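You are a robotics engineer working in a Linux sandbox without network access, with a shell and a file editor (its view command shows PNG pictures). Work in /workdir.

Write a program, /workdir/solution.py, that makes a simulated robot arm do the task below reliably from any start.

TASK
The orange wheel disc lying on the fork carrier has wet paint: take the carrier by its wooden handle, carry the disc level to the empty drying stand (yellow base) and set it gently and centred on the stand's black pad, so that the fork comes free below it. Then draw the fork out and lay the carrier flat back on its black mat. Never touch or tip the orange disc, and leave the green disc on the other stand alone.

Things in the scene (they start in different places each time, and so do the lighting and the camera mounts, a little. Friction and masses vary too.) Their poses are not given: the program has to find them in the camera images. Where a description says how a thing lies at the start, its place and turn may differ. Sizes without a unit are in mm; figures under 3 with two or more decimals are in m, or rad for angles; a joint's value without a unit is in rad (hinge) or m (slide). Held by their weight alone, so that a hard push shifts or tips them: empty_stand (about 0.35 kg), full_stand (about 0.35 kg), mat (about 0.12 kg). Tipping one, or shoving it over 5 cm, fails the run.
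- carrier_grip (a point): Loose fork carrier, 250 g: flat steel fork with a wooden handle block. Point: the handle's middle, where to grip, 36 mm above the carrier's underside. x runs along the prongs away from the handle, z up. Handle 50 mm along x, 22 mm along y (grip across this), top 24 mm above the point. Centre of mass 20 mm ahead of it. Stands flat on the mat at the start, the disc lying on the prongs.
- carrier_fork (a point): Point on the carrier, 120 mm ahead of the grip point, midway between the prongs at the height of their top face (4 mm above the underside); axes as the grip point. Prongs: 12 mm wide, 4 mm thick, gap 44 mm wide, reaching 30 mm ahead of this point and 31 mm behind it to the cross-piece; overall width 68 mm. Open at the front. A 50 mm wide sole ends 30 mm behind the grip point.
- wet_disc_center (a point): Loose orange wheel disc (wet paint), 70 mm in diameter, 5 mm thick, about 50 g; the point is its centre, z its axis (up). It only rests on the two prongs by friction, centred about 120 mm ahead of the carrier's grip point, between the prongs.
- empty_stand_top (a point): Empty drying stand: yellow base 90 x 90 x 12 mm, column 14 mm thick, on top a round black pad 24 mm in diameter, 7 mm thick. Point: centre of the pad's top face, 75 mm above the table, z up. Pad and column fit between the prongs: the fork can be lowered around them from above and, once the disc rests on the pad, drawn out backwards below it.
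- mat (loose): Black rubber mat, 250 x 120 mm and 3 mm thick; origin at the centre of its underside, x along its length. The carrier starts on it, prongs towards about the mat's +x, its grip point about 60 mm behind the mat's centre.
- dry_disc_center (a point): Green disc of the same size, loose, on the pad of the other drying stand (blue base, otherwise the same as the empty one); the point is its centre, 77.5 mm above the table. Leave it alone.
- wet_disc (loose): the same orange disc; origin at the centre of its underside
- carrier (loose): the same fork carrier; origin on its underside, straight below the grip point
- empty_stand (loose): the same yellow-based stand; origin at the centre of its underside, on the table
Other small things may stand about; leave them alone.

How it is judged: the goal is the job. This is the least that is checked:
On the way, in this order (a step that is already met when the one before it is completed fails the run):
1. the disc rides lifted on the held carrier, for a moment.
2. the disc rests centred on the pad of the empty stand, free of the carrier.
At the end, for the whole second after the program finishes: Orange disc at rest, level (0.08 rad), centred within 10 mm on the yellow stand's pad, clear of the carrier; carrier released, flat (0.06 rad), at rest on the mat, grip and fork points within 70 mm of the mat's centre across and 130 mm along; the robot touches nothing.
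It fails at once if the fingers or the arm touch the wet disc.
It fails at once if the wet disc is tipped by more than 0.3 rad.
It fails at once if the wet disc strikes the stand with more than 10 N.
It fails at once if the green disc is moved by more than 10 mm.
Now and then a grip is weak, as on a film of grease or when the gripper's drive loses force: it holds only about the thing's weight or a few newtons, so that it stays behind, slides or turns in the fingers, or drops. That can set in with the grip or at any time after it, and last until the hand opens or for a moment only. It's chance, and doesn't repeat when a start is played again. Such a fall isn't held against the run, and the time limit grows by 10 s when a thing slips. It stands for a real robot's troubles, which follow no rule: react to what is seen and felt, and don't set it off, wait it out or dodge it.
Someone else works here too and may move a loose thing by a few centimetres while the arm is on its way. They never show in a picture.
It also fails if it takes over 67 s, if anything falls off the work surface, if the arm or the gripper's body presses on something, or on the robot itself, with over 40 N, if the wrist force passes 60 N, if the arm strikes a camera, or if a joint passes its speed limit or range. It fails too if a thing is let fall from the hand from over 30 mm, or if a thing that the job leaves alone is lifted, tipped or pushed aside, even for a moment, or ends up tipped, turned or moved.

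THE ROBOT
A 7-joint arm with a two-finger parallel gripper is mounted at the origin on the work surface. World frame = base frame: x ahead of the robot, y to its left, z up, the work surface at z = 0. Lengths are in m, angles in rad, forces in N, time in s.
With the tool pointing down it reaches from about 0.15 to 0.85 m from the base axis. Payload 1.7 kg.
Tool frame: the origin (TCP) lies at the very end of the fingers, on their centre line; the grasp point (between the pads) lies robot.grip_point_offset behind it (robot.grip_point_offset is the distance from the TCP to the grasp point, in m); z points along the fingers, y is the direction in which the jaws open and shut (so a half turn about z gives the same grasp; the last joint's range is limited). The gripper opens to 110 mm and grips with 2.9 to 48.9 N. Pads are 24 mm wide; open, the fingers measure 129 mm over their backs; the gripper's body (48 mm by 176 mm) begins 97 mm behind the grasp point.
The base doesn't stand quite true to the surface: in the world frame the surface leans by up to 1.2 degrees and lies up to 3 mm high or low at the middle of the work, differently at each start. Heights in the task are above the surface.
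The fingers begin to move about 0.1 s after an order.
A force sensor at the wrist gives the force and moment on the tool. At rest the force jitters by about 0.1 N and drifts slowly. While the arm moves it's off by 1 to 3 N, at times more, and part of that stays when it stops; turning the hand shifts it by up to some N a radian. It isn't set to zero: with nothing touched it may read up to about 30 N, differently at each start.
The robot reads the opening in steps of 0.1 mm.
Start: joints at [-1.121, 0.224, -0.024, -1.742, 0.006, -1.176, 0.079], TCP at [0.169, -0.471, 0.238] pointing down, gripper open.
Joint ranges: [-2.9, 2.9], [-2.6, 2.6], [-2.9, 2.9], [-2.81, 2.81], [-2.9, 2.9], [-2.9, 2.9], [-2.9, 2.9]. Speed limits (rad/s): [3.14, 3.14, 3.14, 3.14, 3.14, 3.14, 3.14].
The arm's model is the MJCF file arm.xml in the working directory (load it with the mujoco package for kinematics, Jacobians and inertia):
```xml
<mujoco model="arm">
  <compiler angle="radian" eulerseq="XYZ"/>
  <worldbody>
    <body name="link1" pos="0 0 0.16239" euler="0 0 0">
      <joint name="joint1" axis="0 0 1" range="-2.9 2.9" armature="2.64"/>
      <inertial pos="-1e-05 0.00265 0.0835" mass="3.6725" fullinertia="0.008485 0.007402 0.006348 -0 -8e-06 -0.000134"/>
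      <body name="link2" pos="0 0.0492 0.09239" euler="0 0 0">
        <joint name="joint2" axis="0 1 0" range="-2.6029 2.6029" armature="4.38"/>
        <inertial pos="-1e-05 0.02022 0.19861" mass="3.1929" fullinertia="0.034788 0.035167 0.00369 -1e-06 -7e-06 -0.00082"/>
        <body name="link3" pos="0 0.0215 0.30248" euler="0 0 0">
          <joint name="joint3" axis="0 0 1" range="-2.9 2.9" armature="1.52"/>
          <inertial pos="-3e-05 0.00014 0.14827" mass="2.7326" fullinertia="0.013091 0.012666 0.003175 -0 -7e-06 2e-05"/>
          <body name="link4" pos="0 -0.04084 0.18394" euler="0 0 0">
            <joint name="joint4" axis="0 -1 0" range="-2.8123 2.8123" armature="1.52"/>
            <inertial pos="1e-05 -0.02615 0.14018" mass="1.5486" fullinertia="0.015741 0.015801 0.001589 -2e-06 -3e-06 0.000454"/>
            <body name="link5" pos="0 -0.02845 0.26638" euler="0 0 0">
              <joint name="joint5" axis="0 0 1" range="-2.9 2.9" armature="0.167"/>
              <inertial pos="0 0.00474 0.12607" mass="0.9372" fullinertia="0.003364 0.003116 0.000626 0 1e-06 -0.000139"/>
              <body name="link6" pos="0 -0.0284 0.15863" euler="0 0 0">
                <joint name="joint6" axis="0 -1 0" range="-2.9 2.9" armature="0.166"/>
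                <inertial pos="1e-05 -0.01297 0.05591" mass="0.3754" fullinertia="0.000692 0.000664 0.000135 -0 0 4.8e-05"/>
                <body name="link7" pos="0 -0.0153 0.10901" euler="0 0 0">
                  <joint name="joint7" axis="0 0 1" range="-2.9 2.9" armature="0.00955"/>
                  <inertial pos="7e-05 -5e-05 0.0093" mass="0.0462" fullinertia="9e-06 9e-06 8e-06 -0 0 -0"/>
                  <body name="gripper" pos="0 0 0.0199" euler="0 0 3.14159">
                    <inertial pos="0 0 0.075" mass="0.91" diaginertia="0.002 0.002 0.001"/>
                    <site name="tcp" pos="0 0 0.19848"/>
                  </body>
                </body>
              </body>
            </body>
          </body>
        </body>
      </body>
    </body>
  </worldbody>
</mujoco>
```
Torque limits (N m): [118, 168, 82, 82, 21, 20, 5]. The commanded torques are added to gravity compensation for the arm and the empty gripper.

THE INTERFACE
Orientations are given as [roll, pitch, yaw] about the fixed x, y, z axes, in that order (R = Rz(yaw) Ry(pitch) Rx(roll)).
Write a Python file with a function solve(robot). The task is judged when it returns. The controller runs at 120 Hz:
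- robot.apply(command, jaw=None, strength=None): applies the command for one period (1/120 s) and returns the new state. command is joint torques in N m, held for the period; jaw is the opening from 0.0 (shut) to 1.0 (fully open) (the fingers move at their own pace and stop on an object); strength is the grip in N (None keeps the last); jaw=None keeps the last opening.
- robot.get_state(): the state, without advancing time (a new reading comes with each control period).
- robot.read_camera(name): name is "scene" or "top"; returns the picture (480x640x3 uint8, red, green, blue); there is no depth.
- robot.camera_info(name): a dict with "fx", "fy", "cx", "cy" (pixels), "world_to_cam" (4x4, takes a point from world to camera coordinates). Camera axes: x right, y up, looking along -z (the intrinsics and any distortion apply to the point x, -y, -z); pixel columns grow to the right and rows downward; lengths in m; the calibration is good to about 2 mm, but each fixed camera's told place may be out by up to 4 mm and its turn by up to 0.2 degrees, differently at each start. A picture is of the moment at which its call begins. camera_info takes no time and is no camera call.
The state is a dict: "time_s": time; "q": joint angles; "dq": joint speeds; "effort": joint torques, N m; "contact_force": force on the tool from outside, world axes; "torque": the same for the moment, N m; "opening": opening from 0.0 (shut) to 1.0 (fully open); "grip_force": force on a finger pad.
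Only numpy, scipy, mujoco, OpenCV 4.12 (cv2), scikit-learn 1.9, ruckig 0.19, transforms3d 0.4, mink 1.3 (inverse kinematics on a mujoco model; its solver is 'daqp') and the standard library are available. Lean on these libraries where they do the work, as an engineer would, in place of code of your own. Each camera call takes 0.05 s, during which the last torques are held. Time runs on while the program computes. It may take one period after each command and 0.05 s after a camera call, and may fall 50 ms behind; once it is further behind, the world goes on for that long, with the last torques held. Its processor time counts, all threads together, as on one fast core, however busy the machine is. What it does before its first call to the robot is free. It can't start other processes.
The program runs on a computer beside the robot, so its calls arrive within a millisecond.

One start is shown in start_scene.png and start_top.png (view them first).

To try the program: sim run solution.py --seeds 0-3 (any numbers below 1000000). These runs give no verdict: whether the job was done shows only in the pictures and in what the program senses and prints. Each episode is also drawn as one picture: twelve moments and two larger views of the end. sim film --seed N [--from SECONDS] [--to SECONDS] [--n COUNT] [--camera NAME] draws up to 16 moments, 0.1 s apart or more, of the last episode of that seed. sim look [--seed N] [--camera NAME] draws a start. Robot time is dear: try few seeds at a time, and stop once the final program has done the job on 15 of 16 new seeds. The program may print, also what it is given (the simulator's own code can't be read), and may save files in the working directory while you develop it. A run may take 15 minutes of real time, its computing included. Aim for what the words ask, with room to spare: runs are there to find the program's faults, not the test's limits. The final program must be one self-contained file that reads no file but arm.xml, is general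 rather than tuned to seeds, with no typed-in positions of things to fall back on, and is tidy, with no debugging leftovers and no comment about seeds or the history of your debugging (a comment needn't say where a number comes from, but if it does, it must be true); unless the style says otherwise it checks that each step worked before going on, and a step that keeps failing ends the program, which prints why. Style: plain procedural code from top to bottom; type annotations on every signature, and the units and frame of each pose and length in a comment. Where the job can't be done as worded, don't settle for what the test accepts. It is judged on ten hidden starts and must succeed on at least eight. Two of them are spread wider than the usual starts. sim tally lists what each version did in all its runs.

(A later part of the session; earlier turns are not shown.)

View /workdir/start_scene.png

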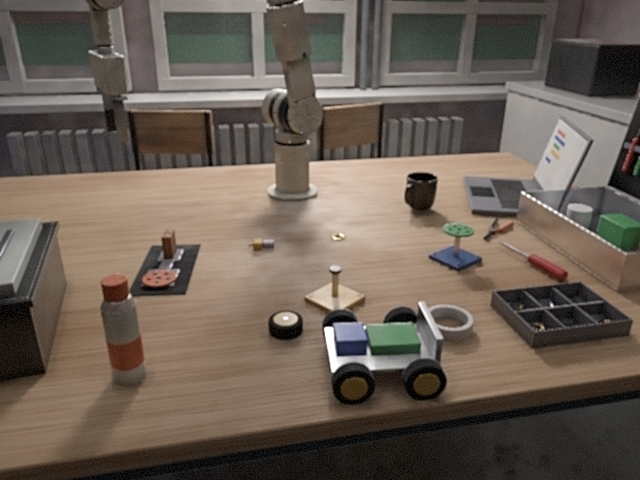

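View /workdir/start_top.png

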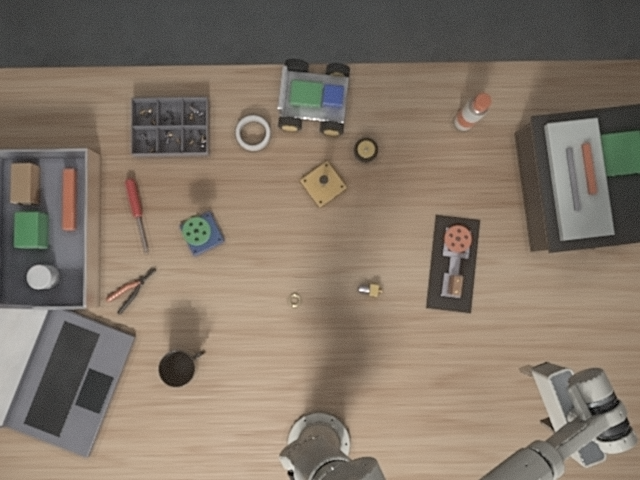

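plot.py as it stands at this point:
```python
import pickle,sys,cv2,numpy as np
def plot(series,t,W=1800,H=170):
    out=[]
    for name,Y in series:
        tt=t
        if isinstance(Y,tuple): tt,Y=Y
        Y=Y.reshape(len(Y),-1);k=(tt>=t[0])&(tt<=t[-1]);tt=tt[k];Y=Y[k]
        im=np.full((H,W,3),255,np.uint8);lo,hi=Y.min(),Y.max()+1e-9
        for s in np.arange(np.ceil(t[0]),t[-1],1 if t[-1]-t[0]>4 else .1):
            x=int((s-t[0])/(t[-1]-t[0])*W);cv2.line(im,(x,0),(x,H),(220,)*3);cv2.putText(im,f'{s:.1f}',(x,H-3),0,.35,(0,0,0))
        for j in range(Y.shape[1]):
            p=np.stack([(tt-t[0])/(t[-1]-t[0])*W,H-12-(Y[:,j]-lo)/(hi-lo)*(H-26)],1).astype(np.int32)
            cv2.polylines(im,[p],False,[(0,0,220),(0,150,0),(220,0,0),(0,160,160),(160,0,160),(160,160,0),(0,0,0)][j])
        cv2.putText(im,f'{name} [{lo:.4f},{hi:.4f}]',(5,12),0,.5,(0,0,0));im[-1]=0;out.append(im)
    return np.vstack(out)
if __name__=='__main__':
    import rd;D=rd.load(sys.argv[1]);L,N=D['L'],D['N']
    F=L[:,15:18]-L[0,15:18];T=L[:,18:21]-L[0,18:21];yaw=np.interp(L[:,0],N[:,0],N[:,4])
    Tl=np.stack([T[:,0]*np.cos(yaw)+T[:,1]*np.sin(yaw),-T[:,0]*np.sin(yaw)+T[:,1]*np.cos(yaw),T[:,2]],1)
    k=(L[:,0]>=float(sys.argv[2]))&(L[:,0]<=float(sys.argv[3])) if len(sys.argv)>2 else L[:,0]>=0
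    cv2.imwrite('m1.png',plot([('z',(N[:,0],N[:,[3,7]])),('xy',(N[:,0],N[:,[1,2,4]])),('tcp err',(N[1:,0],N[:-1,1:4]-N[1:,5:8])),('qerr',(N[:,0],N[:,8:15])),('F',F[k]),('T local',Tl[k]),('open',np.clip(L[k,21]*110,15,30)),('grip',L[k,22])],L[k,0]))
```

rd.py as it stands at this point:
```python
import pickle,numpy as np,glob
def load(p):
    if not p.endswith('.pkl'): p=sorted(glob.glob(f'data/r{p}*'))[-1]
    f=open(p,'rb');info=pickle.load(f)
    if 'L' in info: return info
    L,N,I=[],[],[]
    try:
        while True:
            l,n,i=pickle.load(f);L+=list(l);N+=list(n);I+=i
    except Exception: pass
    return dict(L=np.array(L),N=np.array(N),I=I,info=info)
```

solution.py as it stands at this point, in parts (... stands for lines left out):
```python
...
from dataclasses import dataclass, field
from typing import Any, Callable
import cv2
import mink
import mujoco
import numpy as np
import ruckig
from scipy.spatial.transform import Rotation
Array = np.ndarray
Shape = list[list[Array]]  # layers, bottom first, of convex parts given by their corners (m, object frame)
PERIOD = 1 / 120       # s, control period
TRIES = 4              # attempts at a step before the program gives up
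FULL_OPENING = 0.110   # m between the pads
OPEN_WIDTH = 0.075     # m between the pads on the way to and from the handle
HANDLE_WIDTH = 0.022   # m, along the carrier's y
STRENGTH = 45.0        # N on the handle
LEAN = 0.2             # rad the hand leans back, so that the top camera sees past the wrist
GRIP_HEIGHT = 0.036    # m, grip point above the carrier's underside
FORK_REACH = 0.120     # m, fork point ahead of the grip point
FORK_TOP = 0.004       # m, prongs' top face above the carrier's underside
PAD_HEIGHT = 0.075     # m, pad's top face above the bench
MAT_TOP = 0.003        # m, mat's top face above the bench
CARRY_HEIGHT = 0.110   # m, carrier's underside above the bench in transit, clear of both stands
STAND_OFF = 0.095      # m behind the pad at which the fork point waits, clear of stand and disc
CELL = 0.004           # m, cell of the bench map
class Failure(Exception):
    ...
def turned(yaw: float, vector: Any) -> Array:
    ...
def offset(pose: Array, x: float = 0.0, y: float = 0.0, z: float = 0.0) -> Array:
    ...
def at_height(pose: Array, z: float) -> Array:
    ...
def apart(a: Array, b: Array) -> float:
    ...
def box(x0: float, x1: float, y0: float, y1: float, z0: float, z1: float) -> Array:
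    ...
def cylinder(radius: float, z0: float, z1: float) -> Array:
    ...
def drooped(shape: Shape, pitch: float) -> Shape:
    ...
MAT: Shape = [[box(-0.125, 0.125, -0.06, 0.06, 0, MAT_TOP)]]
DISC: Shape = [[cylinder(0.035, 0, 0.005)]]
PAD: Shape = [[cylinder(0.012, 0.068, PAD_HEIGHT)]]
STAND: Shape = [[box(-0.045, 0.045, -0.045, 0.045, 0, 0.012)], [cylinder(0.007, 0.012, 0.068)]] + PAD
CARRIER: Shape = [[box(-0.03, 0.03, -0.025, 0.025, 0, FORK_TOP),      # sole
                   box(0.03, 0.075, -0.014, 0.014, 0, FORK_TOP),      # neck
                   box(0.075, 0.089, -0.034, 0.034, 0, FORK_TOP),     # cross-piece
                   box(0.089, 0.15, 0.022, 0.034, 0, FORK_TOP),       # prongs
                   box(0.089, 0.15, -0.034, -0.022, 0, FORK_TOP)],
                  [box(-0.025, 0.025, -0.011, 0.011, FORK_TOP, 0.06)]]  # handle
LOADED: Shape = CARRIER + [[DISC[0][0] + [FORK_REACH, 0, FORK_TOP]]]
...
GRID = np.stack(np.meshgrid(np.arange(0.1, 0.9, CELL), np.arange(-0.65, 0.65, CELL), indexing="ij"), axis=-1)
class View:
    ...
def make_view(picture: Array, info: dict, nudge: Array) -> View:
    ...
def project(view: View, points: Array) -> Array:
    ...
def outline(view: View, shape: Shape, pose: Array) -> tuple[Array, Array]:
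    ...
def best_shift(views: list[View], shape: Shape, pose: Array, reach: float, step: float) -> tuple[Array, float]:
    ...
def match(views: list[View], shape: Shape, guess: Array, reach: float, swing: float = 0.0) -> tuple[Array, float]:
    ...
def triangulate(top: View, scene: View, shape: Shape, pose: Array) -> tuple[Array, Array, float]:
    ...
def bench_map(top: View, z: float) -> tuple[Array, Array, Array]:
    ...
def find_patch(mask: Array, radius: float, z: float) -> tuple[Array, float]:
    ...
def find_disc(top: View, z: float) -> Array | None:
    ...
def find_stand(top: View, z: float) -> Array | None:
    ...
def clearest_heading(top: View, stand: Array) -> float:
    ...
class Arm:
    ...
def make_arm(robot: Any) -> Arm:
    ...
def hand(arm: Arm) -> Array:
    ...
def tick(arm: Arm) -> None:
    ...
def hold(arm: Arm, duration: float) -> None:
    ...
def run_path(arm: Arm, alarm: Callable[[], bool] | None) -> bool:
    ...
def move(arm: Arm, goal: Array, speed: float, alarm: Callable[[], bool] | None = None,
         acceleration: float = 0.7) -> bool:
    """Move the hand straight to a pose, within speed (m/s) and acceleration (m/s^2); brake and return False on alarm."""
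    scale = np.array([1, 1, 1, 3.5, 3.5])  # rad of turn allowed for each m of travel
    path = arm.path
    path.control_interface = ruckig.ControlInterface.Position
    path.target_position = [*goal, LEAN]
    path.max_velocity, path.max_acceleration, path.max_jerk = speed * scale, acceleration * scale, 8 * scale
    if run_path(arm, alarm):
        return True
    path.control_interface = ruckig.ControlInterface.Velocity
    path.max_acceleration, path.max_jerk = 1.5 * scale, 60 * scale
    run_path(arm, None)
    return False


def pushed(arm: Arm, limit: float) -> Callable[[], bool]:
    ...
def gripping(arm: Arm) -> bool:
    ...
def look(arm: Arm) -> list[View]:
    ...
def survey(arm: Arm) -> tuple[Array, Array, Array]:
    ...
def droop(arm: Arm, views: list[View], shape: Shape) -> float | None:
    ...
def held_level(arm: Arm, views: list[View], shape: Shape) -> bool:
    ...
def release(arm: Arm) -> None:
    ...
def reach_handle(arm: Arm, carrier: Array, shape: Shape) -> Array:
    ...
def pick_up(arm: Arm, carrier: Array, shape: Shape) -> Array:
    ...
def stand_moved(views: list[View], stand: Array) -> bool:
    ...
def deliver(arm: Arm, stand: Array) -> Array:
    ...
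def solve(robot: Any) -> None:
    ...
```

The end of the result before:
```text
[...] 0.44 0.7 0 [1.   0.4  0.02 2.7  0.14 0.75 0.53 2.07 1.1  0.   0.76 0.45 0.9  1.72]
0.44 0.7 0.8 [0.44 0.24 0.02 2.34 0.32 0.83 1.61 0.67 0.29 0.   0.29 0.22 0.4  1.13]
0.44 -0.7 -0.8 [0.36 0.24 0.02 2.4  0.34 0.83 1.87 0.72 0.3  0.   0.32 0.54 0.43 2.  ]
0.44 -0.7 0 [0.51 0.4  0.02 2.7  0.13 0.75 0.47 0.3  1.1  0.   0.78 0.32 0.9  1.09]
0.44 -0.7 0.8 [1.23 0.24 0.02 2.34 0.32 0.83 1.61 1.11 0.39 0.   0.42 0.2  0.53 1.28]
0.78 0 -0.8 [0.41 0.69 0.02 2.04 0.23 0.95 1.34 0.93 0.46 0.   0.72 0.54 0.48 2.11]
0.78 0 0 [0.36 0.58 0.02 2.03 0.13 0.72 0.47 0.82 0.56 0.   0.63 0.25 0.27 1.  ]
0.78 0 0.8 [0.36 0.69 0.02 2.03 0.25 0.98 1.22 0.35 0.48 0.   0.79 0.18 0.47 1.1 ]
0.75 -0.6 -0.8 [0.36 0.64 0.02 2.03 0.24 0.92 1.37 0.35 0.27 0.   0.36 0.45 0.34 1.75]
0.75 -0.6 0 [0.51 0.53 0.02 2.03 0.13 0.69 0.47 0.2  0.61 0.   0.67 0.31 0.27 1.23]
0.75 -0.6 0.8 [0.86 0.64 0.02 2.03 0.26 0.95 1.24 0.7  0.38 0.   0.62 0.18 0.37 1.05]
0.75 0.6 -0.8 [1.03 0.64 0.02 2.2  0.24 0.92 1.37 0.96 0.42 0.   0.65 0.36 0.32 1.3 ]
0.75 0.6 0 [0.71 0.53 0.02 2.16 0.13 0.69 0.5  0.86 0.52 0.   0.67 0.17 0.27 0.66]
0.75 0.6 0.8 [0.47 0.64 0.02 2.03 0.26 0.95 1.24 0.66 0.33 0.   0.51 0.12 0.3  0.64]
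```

```bash
cd /workdir; sed -i 's/\[1, 1, 1, 3.5, 3.5\]/[1, 1, 1, 2.5, 2.5]/' solution.py; cat solution.py wrap.py > dev.py; sim run dev.py --seeds 2-7
```

```text
seed 2: ran (24.04 s, 0.92 s of it while the program computed)
  peaks (forces smoothed over 0.04 s; joint_speed as a share of its limit): {'wrist_N': 6.56, 'joint_speed': 0.3}; upsets: ['empty_stand was moved 19 mm at 10.0 s']
  printed:
    log data/r20806_24675.pkl
      disc patch 0.9029417634010315
      stand patch 0.7363085746765137
      pad shift [ 0.0013 -0.0013  0.      0.    ]
      survey [ 0.4832 -0.2971  0.003  -0.1116] [ 0.5471 -0.3008 -0.0033 -0.0246] [0.528  0.3886 0.007  0.66  ] [-0.0001 -0.002   0.0004] [0.0005 0.0011 0.0003] (array([ 0.4833, -0.2975,  0.0009, -0.1116]), array([-0.0001, -0.0025,  0.0005]), 0.5231190323829651)
      2.83 hover [0.     0.0013 0.     0.007 ] 0.4233686625957489
      4.32 around [0.     0.0017 0.     0.    ] 0.4314357042312622
      5.26 grip 21.811582381729202 44.88144099712372
      5.83 droop 0.0 [0.35 0.38 0.41 0.42 0.39 0.35 0.33 0.32 0.3  0.3 ] 0.28
      heading 0.7344481326992889 0.6344481326992889
      9.41 droop 0.0 [0.28 0.32 0.35 0.37 0.35 0.31 0.28 0.28 0.28 0.28] 0.26
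      stand patch 0.7160296440124512
      pad shift [ 0.0009 -0.0013  0.      0.    ]
      9.41 disc [ 0.0012 -0.0047  0.    ] 0.4235217273235321 [ 0.004  -0.0024 -0.0012  0.    ] [0.0011 0.0028 0.0007] 0.4494369626045227
      disc over [-0.0004  0.0004  0.103   0.    ]
      stand check [ 0.0155 -0.0093  0.      0.    ] 0.24571985751390457 0.3044338673353195
      11.42 droop 0.0 [0.28 0.32 0.35 0.38 0.35 0.31 0.28 0.28 0.28 0.27] 0.26
      stand patch 0.68927401304245
      pad shift [ 0.0013 -0.0009  0.      0.    ]
      11.42 disc [ 0.0009 -0.005   0.    ] 0.42958492040634155 [ 0.004  -0.0029 -0.0009  0.    ] [0.0008 0.0021 0.0005] 0.4453326463699341
      disc over [0.     0.0004 0.103  0.    ]
      stand check [-0.0027  0.0004  0.      0.    ] 0.30636003613471985 0.3096250593662262
      disc on [-0.0004 -0.0009  0.075   0.    ]
      14.79 droop 0.0 [0.29 0.3  0.3  0.31 0.29 0.28 0.27 0.25 0.25 0.25] 0.24
      disc patch 0.6957826614379883
      disc left [ 0.0005  0.0005  0.075  -0.66  ] (array([0.5448, 0.3785, 0.082 , 0.66  ]), 0.3709006756544113)
      16.02 droop 0.0 [0.3  0.31 0.33 0.34 0.31 0.3  0.28 0.27 0.25 0.25] 0.24
      mat [0.     0.0009 0.     0.    ] 0.4934634864330292
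      19.09 droop 0.0 [0.32 0.34 0.36 0.37 0.36 0.34 0.33 0.31 0.29 0.28] 0.26
      down [-0.06    0.0015  0.0388 -0.    ]
      final (array([ 0.4864, -0.2953, -0.0003, -0.0246]), 0.44530147314071655)
seed 3: ran (22.8 s, 0.82 s of it while the program computed)
  peaks (forces smoothed over 0.04 s; joint_speed as a share of its limit): {'wrist_N': 9.06, 'joint_speed': 0.54}; upsets: ['empty_stand was moved 25 mm at 8.7 s']
  printed:
    log data/r09263_24676.pkl
      disc patch 0.915961503982544
      stand patch 0.6378867030143738
      pad shift [-0.0004  0.0027  0.      0.    ]
      survey [ 0.4244  0.2714  0.003  -0.2386] [ 0.4845  0.2468  0.0009 -0.2586] [ 0.5049 -0.2404 -0.0072  0.213 ] [-0.0002 -0.0006 -0.0001] [-0.0002 -0.0022  0.0003] (array([ 0.4244,  0.2718,  0.0006, -0.2386]), array([0., 0., 0.]), 0.44289684295654297)
      3.47 hover [ 0.0013 -0.0017  0.      0.007 ] 0.43798205256462097
      4.88 around [ 0.0039 -0.0017  0.      0.    ] 0.4176151305437088
      5.83 grip 21.811582381729202 44.6454500501942
      6.40 droop 0.04 [0.36 0.37 0.39 0.41 0.42 0.39 0.36 0.34 0.32 0.31] 0.3
      heading -0.3442906597811133 -0.44429065978111326
      9.56 droop 0.04 [0.32 0.33 0.36 0.37 0.37 0.35 0.33 0.32 0.31 0.29] 0.28
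      stand patch 0.6177667379379272
      pad shift [-0.0004  0.0018  0.      0.    ]
      10.32 droop 0.04 [0.32 0.34 0.36 0.37 0.38 0.35 0.33 0.31 0.3  0.3 ] 0.29
      stand patch 0.6641992926597595
      pad shift [-0.0005  0.0023  0.      0.    ]
      10.32 disc [ 0.003  -0.0018  0.    ] 0.4522523581981659 [ 0.0022 -0.0033 -0.0044  0.    ] [-0.0001 -0.0012  0.0002] 0.3588224947452545
      disc over [ 0.     -0.0005  0.103   0.    ]
      stand check [-0.0013  0.0008  0.      0.    ] 0.3040608912706375 0.306875541806221
      disc on [-0.0004  0.0005  0.075   0.    ]
      13.73 droop 0.04 [0.32 0.32 0.34 0.36 0.36 0.34 0.32 0.31 0.3  0.29] 0.29
      disc patch 0.7643615007400513
      disc left [ 0.001  -0.0013  0.075  -0.213 ] (array([ 0.4915, -0.2192,  0.0678,  0.213 ]), 0.3506239354610443)
      15.14 droop 0.0 [0.33 0.34 0.38 0.4  0.39 0.38 0.35 0.34 0.34 0.33] 0.33
      mat [-0.0009  0.      0.      0.007 ] 0.4716202914714813
      17.84 droop 0.0 [0.36 0.37 0.37 0.38 0.38 0.36 0.34 0.33 0.32 0.3 ] 0.29
      down [-0.0581  0.0149  0.0387 -0.    ]
      final (array([ 0.4258,  0.2581,  0.0039, -0.2386]), 0.4336659759283066)
seed 4: ran (20.27 s, 0.7 s of it while the program computed)
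  peaks (forces smoothed over 0.04 s; joint_speed as a share of its limit): {'wrist_N': 11.19, 'joint_speed': 0.46}
  printed:
    log data/r81851_24676.pkl
      disc patch 0.926921546459198
      stand patch 0.6999048590660095
      pad shift [0.0022 0.0004 0.     0.    ]
      survey [ 0.4783  0.0761  0.003  -0.1446] [ 0.533   0.0606  0.005  -0.2246] [ 0.5068 -0.1383  0.0066  0.247 ] [-0.0001 -0.0004 -0.    ] [ 0.0002  0.0016 -0.0001] (array([ 0.4782,  0.0758,  0.0093, -0.1446]), array([-0.    , -0.0001, -0.    ]), 0.48464760184288025)
      2.92 hover [-0.0004  0.0004  0.      0.    ] 0.444208487868309
      4.38 around [0.     0.0004 0.     0.    ] 0.4430968165397644
      5.33 grip 21.69494290375204 44.93818938732147
      5.90 droop 0.0 [0.36 0.39 0.42 0.44 0.4  0.37 0.36 0.34 0.33 0.32] 0.31
      heading -0.2663589091204419 -0.2663589091204419
      8.38 droop 0.0 [0.31 0.34 0.37 0.37 0.34 0.32 0.31 0.29 0.3  0.3 ] 0.29
      stand patch 0.7248215675354004
      pad shift [ 0.0018 -0.0013  0.      0.    ]
      8.38 disc [-0.0013  0.0014  0.    ] 0.41649138927459717 [-0.0008  0.002   0.0033  0.    ] [-0.0003 -0.0025  0.0002] 0.4472791850566864
      disc over [-0.0008 -0.0003  0.103   0.    ]
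      stand check [-0.0013 -0.0009  0.      0.    ] 0.3396558165550232 0.3417138010263443
      disc on [0.     0.0004 0.075  0.    ]
      11.82 droop 0.0 [0.32 0.34 0.34 0.36 0.35 0.34 0.33 0.31 0.31 0.31] 0.3
      disc patch 0.8212649822235107
      disc left [ 0.0005  0.      0.075  -0.226 ] (array([ 0.5058, -0.1376,  0.0816,  0.226 ]), 0.3584851920604706)
      13.28 droop -0.04 [0.36 0.4  0.43 0.41 0.39 0.37 0.36 0.35 0.34 0.32] 0.31
      mat [-0.0005  0.0005  0.      0.    ] 0.45901477336883545
      15.33 droop -0.04 [0.36 0.38 0.41 0.4  0.38 0.37 0.35 0.34 0.33 0.31] 0.28
      down [-0.0585  0.0134  0.0388 -0.    ]
      final (array([ 0.4736,  0.0736,  0.008 , -0.2246]), 0.47080324590206146)
seed 5: ran (21.41 s, 0.81 s of it while the program computed)
  peaks (forces smoothed over 0.04 s; joint_speed as a share of its limit): {'wrist_N': 9.85, 'joint_speed': 0.55}
  printed:
    log data/r64918_24676.pkl
      disc patch 0.9174523949623108
      stand patch 0.8068985939025879
      pad shift [ 0.0004 -0.0009  0.      0.    ]
      survey [0.3936 0.2947 0.003  0.2314] [0.4558 0.3041 0.0057 0.2044] [ 0.5782  0.0384 -0.0004  0.607 ] [0.0007 0.0019 0.0004] [0.0004 0.0016 0.0001] (array([0.3937, 0.2932, 0.0102, 0.2314]), array([0.0008, 0.0021, 0.0004]), 0.5302320718765259)
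      3.52 hover [-0.0004 -0.0013  0.      0.013 ] 0.46627795696258545
      4.99 around [-0.0005 -0.0004  0.      0.    ] 0.44182832539081573
      5.93 grip 21.811582381729202 44.84293607260042
      6.51 droop 0.0 [0.35 0.38 0.43 0.43 0.4  0.36 0.32 0.31 0.31 0.3 ] 0.29
      heading 0.06633106606247084 0.06633106606247084
      9.18 droop 0.0 [0.33 0.35 0.38 0.4  0.38 0.34 0.32 0.31 0.31 0.31] 0.29
      stand patch 0.8209774494171143
      pad shift [ 0.     -0.0017  0.      0.    ]
      9.18 disc [-0.0003  0.0013  0.    ] 0.4680958092212677 [-0.0003  0.0013 -0.0013  0.    ] [0.0006 0.0023 0.0001] 0.4499094784259796
      disc over [ 0.     -0.0004  0.103   0.    ]
      stand check [-0.0005  0.0013  0.      0.    ] 0.36716192960739136 0.3689544200897217
      disc on [ 0.0004 -0.0004  0.075   0.    ]
      12.62 droop 0.0 [0.3  0.3  0.33 0.34 0.33 0.31 0.3  0.29 0.29 0.28] 0.27
      disc patch 0.8685065507888794
      disc left [ 0.0009 -0.0004  0.075  -0.6   ] (array([0.5786, 0.0371, 0.0746, 0.6   ]), 0.4405217617750168)
      14.10 droop 0.0 [0.32 0.33 0.35 0.36 0.33 0.32 0.31 0.3  0.29 0.3 ] 0.29
      mat [-0.0005  0.      0.      0.007 ] 0.5203288197517395
      16.42 droop 0.0 [0.34 0.35 0.38 0.39 0.35 0.33 0.3  0.29 0.28 0.27] 0.26
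      down [-0.0587 -0.0126  0.0388  0.    ]
      final (array([0.3958, 0.2921, 0.0087, 0.2184]), 0.47845856845378876)
seed 6: ran (24.71 s, 0.78 s of it while the program computed)
  peaks (forces smoothed over 0.04 s; joint_speed as a share of its limit): {'wrist_N': 8.25, 'joint_speed': 0.28}
  printed:
    log data/r33875_24702.pkl
      disc patch 0.85508131980896
      stand patch 0.6970102787017822
      pad shift [0.0013 0.0009 0.     0.    ]
      survey [ 0.4926 -0.3072  0.003  -0.1186] [ 0.5491 -0.3152  0.     -0.0716] [ 0.7012  0.0206 -0.0023 -0.24  ] [-0.0001 -0.0021  0.0004] [-0.0003 -0.001  -0.0001] (array([ 0.4926, -0.3069,  0.0042, -0.1186]), array([-0.0001, -0.0021,  0.0004]), 0.4443401098251343)
      2.73 hover [ 0.      0.0008  0.     -0.007 ] 0.4131077378988266
      4.21 around [0.     0.0004 0.     0.    ] 0.40471991896629333
      5.15 grip 21.928221859706362 6.818699687719345
    The grip does not hold the carrier level: gripping again.
      6.51 hover [ 0.0004 -0.0031  0.      0.014 ] 0.4106577932834625
      8.00 around [ 0.     -0.0023  0.      0.    ] 0.40551938116550446
      8.94 grip 21.69494290375204 44.98357057571411
      9.52 droop 0.0 [0.38 0.38 0.39 0.4  0.39 0.37 0.36 0.35 0.33 0.32] 0.31
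      heading 0.029435634638749 0.029435634638749
      12.35 droop 0.0 [0.27 0.28 0.31 0.33 0.31 0.28 0.26 0.25 0.24 0.24] 0.23
      stand patch 0.6938120722770691
      pad shift [0.0017 0.0008 0.     0.    ]
      12.35 disc [ 0.0013 -0.0009  0.    ] 0.36029112339019775 [ 0.0014 -0.0009 -0.0014  0.    ] [-0.0002 -0.0007 -0.    ] 0.43955865502357483
      disc over [0.    0.    0.103 0.   ]
      stand check [ 0.0034 -0.0017  0.      0.    ] 0.3023543059825897 0.3031430244445801
      disc on [-0.0005  0.0004  0.075   0.    ]
      15.78 droop 0.0 [0.27 0.29 0.29 0.3  0.3  0.28 0.28 0.27 0.26 0.25] 0.24
      disc patch 0.7429707050323486
      disc left [0.0013 0.0011 0.075  0.234 ] (array([ 0.7009,  0.0218,  0.0727, -0.234 ]), 0.3670489937067032)
      17.25 droop 0.0 [0.28 0.3  0.32 0.34 0.32 0.29 0.29 0.27 0.27 0.26] 0.25
      mat [0. 0. 0. 0.] 0.45595991611480713
      19.76 droop 0.0 [0.33 0.36 0.37 0.38 0.38 0.35 0.34 0.33 0.31 0.29] 0.28
      down [-0.0598  0.0043  0.0387  0.    ]
      final (array([ 0.4884, -0.3144,  0.003 , -0.0646]), 0.40877845883369446)
seed 7: ran (20.18 s, 0.77 s of it while the program computed)
  peaks (forces smoothed over 0.04 s; joint_speed as a share of its limit): {'wrist_N': 8.14, 'joint_speed': 0.34}
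  printed:
    log data/r49707_24702.pkl
      disc patch 0.8597489595413208
      stand patch 0.7318078279495239
      pad shift [-0.0005 -0.0013  0.      0.    ]
      survey [ 0.4545 -0.1898  0.003  -0.2946] [ 0.5123 -0.2071  0.0007 -0.2276] [0.6322 0.0206 0.0039 0.027 ] [-0.0004 -0.003   0.0003] [-0.001  -0.0037 -0.0003] (array([ 0.4545, -0.1895,  0.0053, -0.2946]), array([-0.0004, -0.0031,  0.0003]), 0.5316107869148254)
      2.62 hover [-0.0009  0.0008  0.     -0.007 ] 0.477816566824913
      4.09 around [-0.0013  0.      0.      0.    ] 0.4683954566717148
      5.03 grip 21.811582381729202 44.71873864531517
      5.61 droop 0.0 [0.37 0.41 0.45 0.45 0.42 0.38 0.36 0.34 0.33 0.33] 0.32
      heading 0.0325471134187479 0.0325471134187479
      8.15 droop 0.0 [0.3  0.31 0.34 0.35 0.33 0.31 0.3  0.28 0.28 0.27] 0.25
      stand patch 0.7355928421020508
      pad shift [-0.0005 -0.0017  0.      0.    ]
      8.15 disc [ 0.0012 -0.004   0.    ] 0.42354661226272583 [ 0.0015 -0.0039 -0.0022  0.    ] [0.0003 0.0012 0.0001] 0.3514561653137207
      disc over [0.     0.0004 0.103  0.    ]
      stand check [0.0008 0.     0.     0.    ] 0.2956554740667343 0.2968602925539017
      disc on [-0.0009  0.0013  0.075   0.    ]
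      11.57 droop 0.0 [0.3  0.3  0.31 0.32 0.3  0.29 0.29 0.28 0.28 0.27] 0.26
      disc patch 0.8280580043792725
      disc left [ 0.001   0.0013  0.075  -0.027 ] (array([0.6323, 0.0212, 0.0789, 0.027 ]), 0.3600943237543106)
      13.03 droop 0.0 [0.29 0.3  0.33 0.34 0.33 0.29 0.29 0.28 0.28 0.28] 0.27
      mat [-0.0009 -0.0004  0.      0.007 ] 0.4693256914615631
      15.17 droop 0.0 [0.38 0.4  0.45 0.45 0.42 0.39 0.37 0.35 0.34 0.33] 0.31
      down [-0.0585  0.0131  0.0387 -0.    ]
      final (array([ 0.4511, -0.1958,  0.0037, -0.2076]), 0.5285190641880035)
seed 2 drawn, picture: /workdir/pics/film_11_2.png
seed 3 drawn, picture: /workdir/pics/film_11_3.png
seed 4 drawn, picture: /workdir/pics/film_11_4.png
seed 5 drawn, picture: /workdir/pics/film_11_5.png
seed 6 drawn, picture: /workdir/pics/film_11_6.png
seed 7 drawn, picture: /workdir/pics/film_11_7.png
6 run
```

```bash
cd /workdir; python plot.py 81851 4 19; cp m1.png m2.png; python - <<'E'
import rd,numpy as np,plot,cv2
S=[]
for k in ['20806','09263','81851','64918','33875','49707']:
    D=rd.load(k);L,N=D['L'],D['N'];yaw=np.interp(L[:,0],N[:,0],N[:,4]);z=np.interp(L[:,0],N[:,0],N[:,3])
    My=-L[:,18]*np.sin(yaw)+L[:,19]*np.cos(yaw)
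    v=np.gradient(z,L[:,0]);i=np.where(np.convolve(np.abs(v+.025)<.002,np.ones(60),'same')>58)[0];t0=L[i[0],0]
    S.append((k,(L[:,0]-t0,My)))
    g=np.argmax(L[:,22]>40); t=L[:,0]-L[g,0]
    print(k,'dM lift',My[(t>1.0)&(t<1.1)].mean()-My[(t>-.8)&(t<-.6)].mean(),'dF',L[(t>1.0)&(t<1.1),17].mean()-L[(t>-.8)&(t<-.6),17].mean())
cv2.imwrite('m1.png',plot.plot(S,np.array([-.7,2.2])))
E
```

View /workdir/m1.png

View /workdir/m2.png

```text
20806 dM lift 0.21557070231696612 dF -3.0687237921567814
09263 dM lift 0.20590704207295968 dF -2.8138950420788853
81851 dM lift 0.2697994950735281 dF -3.3467657984519947
64918 dM lift 0.20591271560631563 dF -2.9757222479792267
33875 dM lift 0.007025704225279816 dF -0.3120946286240025
49707 dM lift 0.2269917780161254 dF -3.1037444752884147
```

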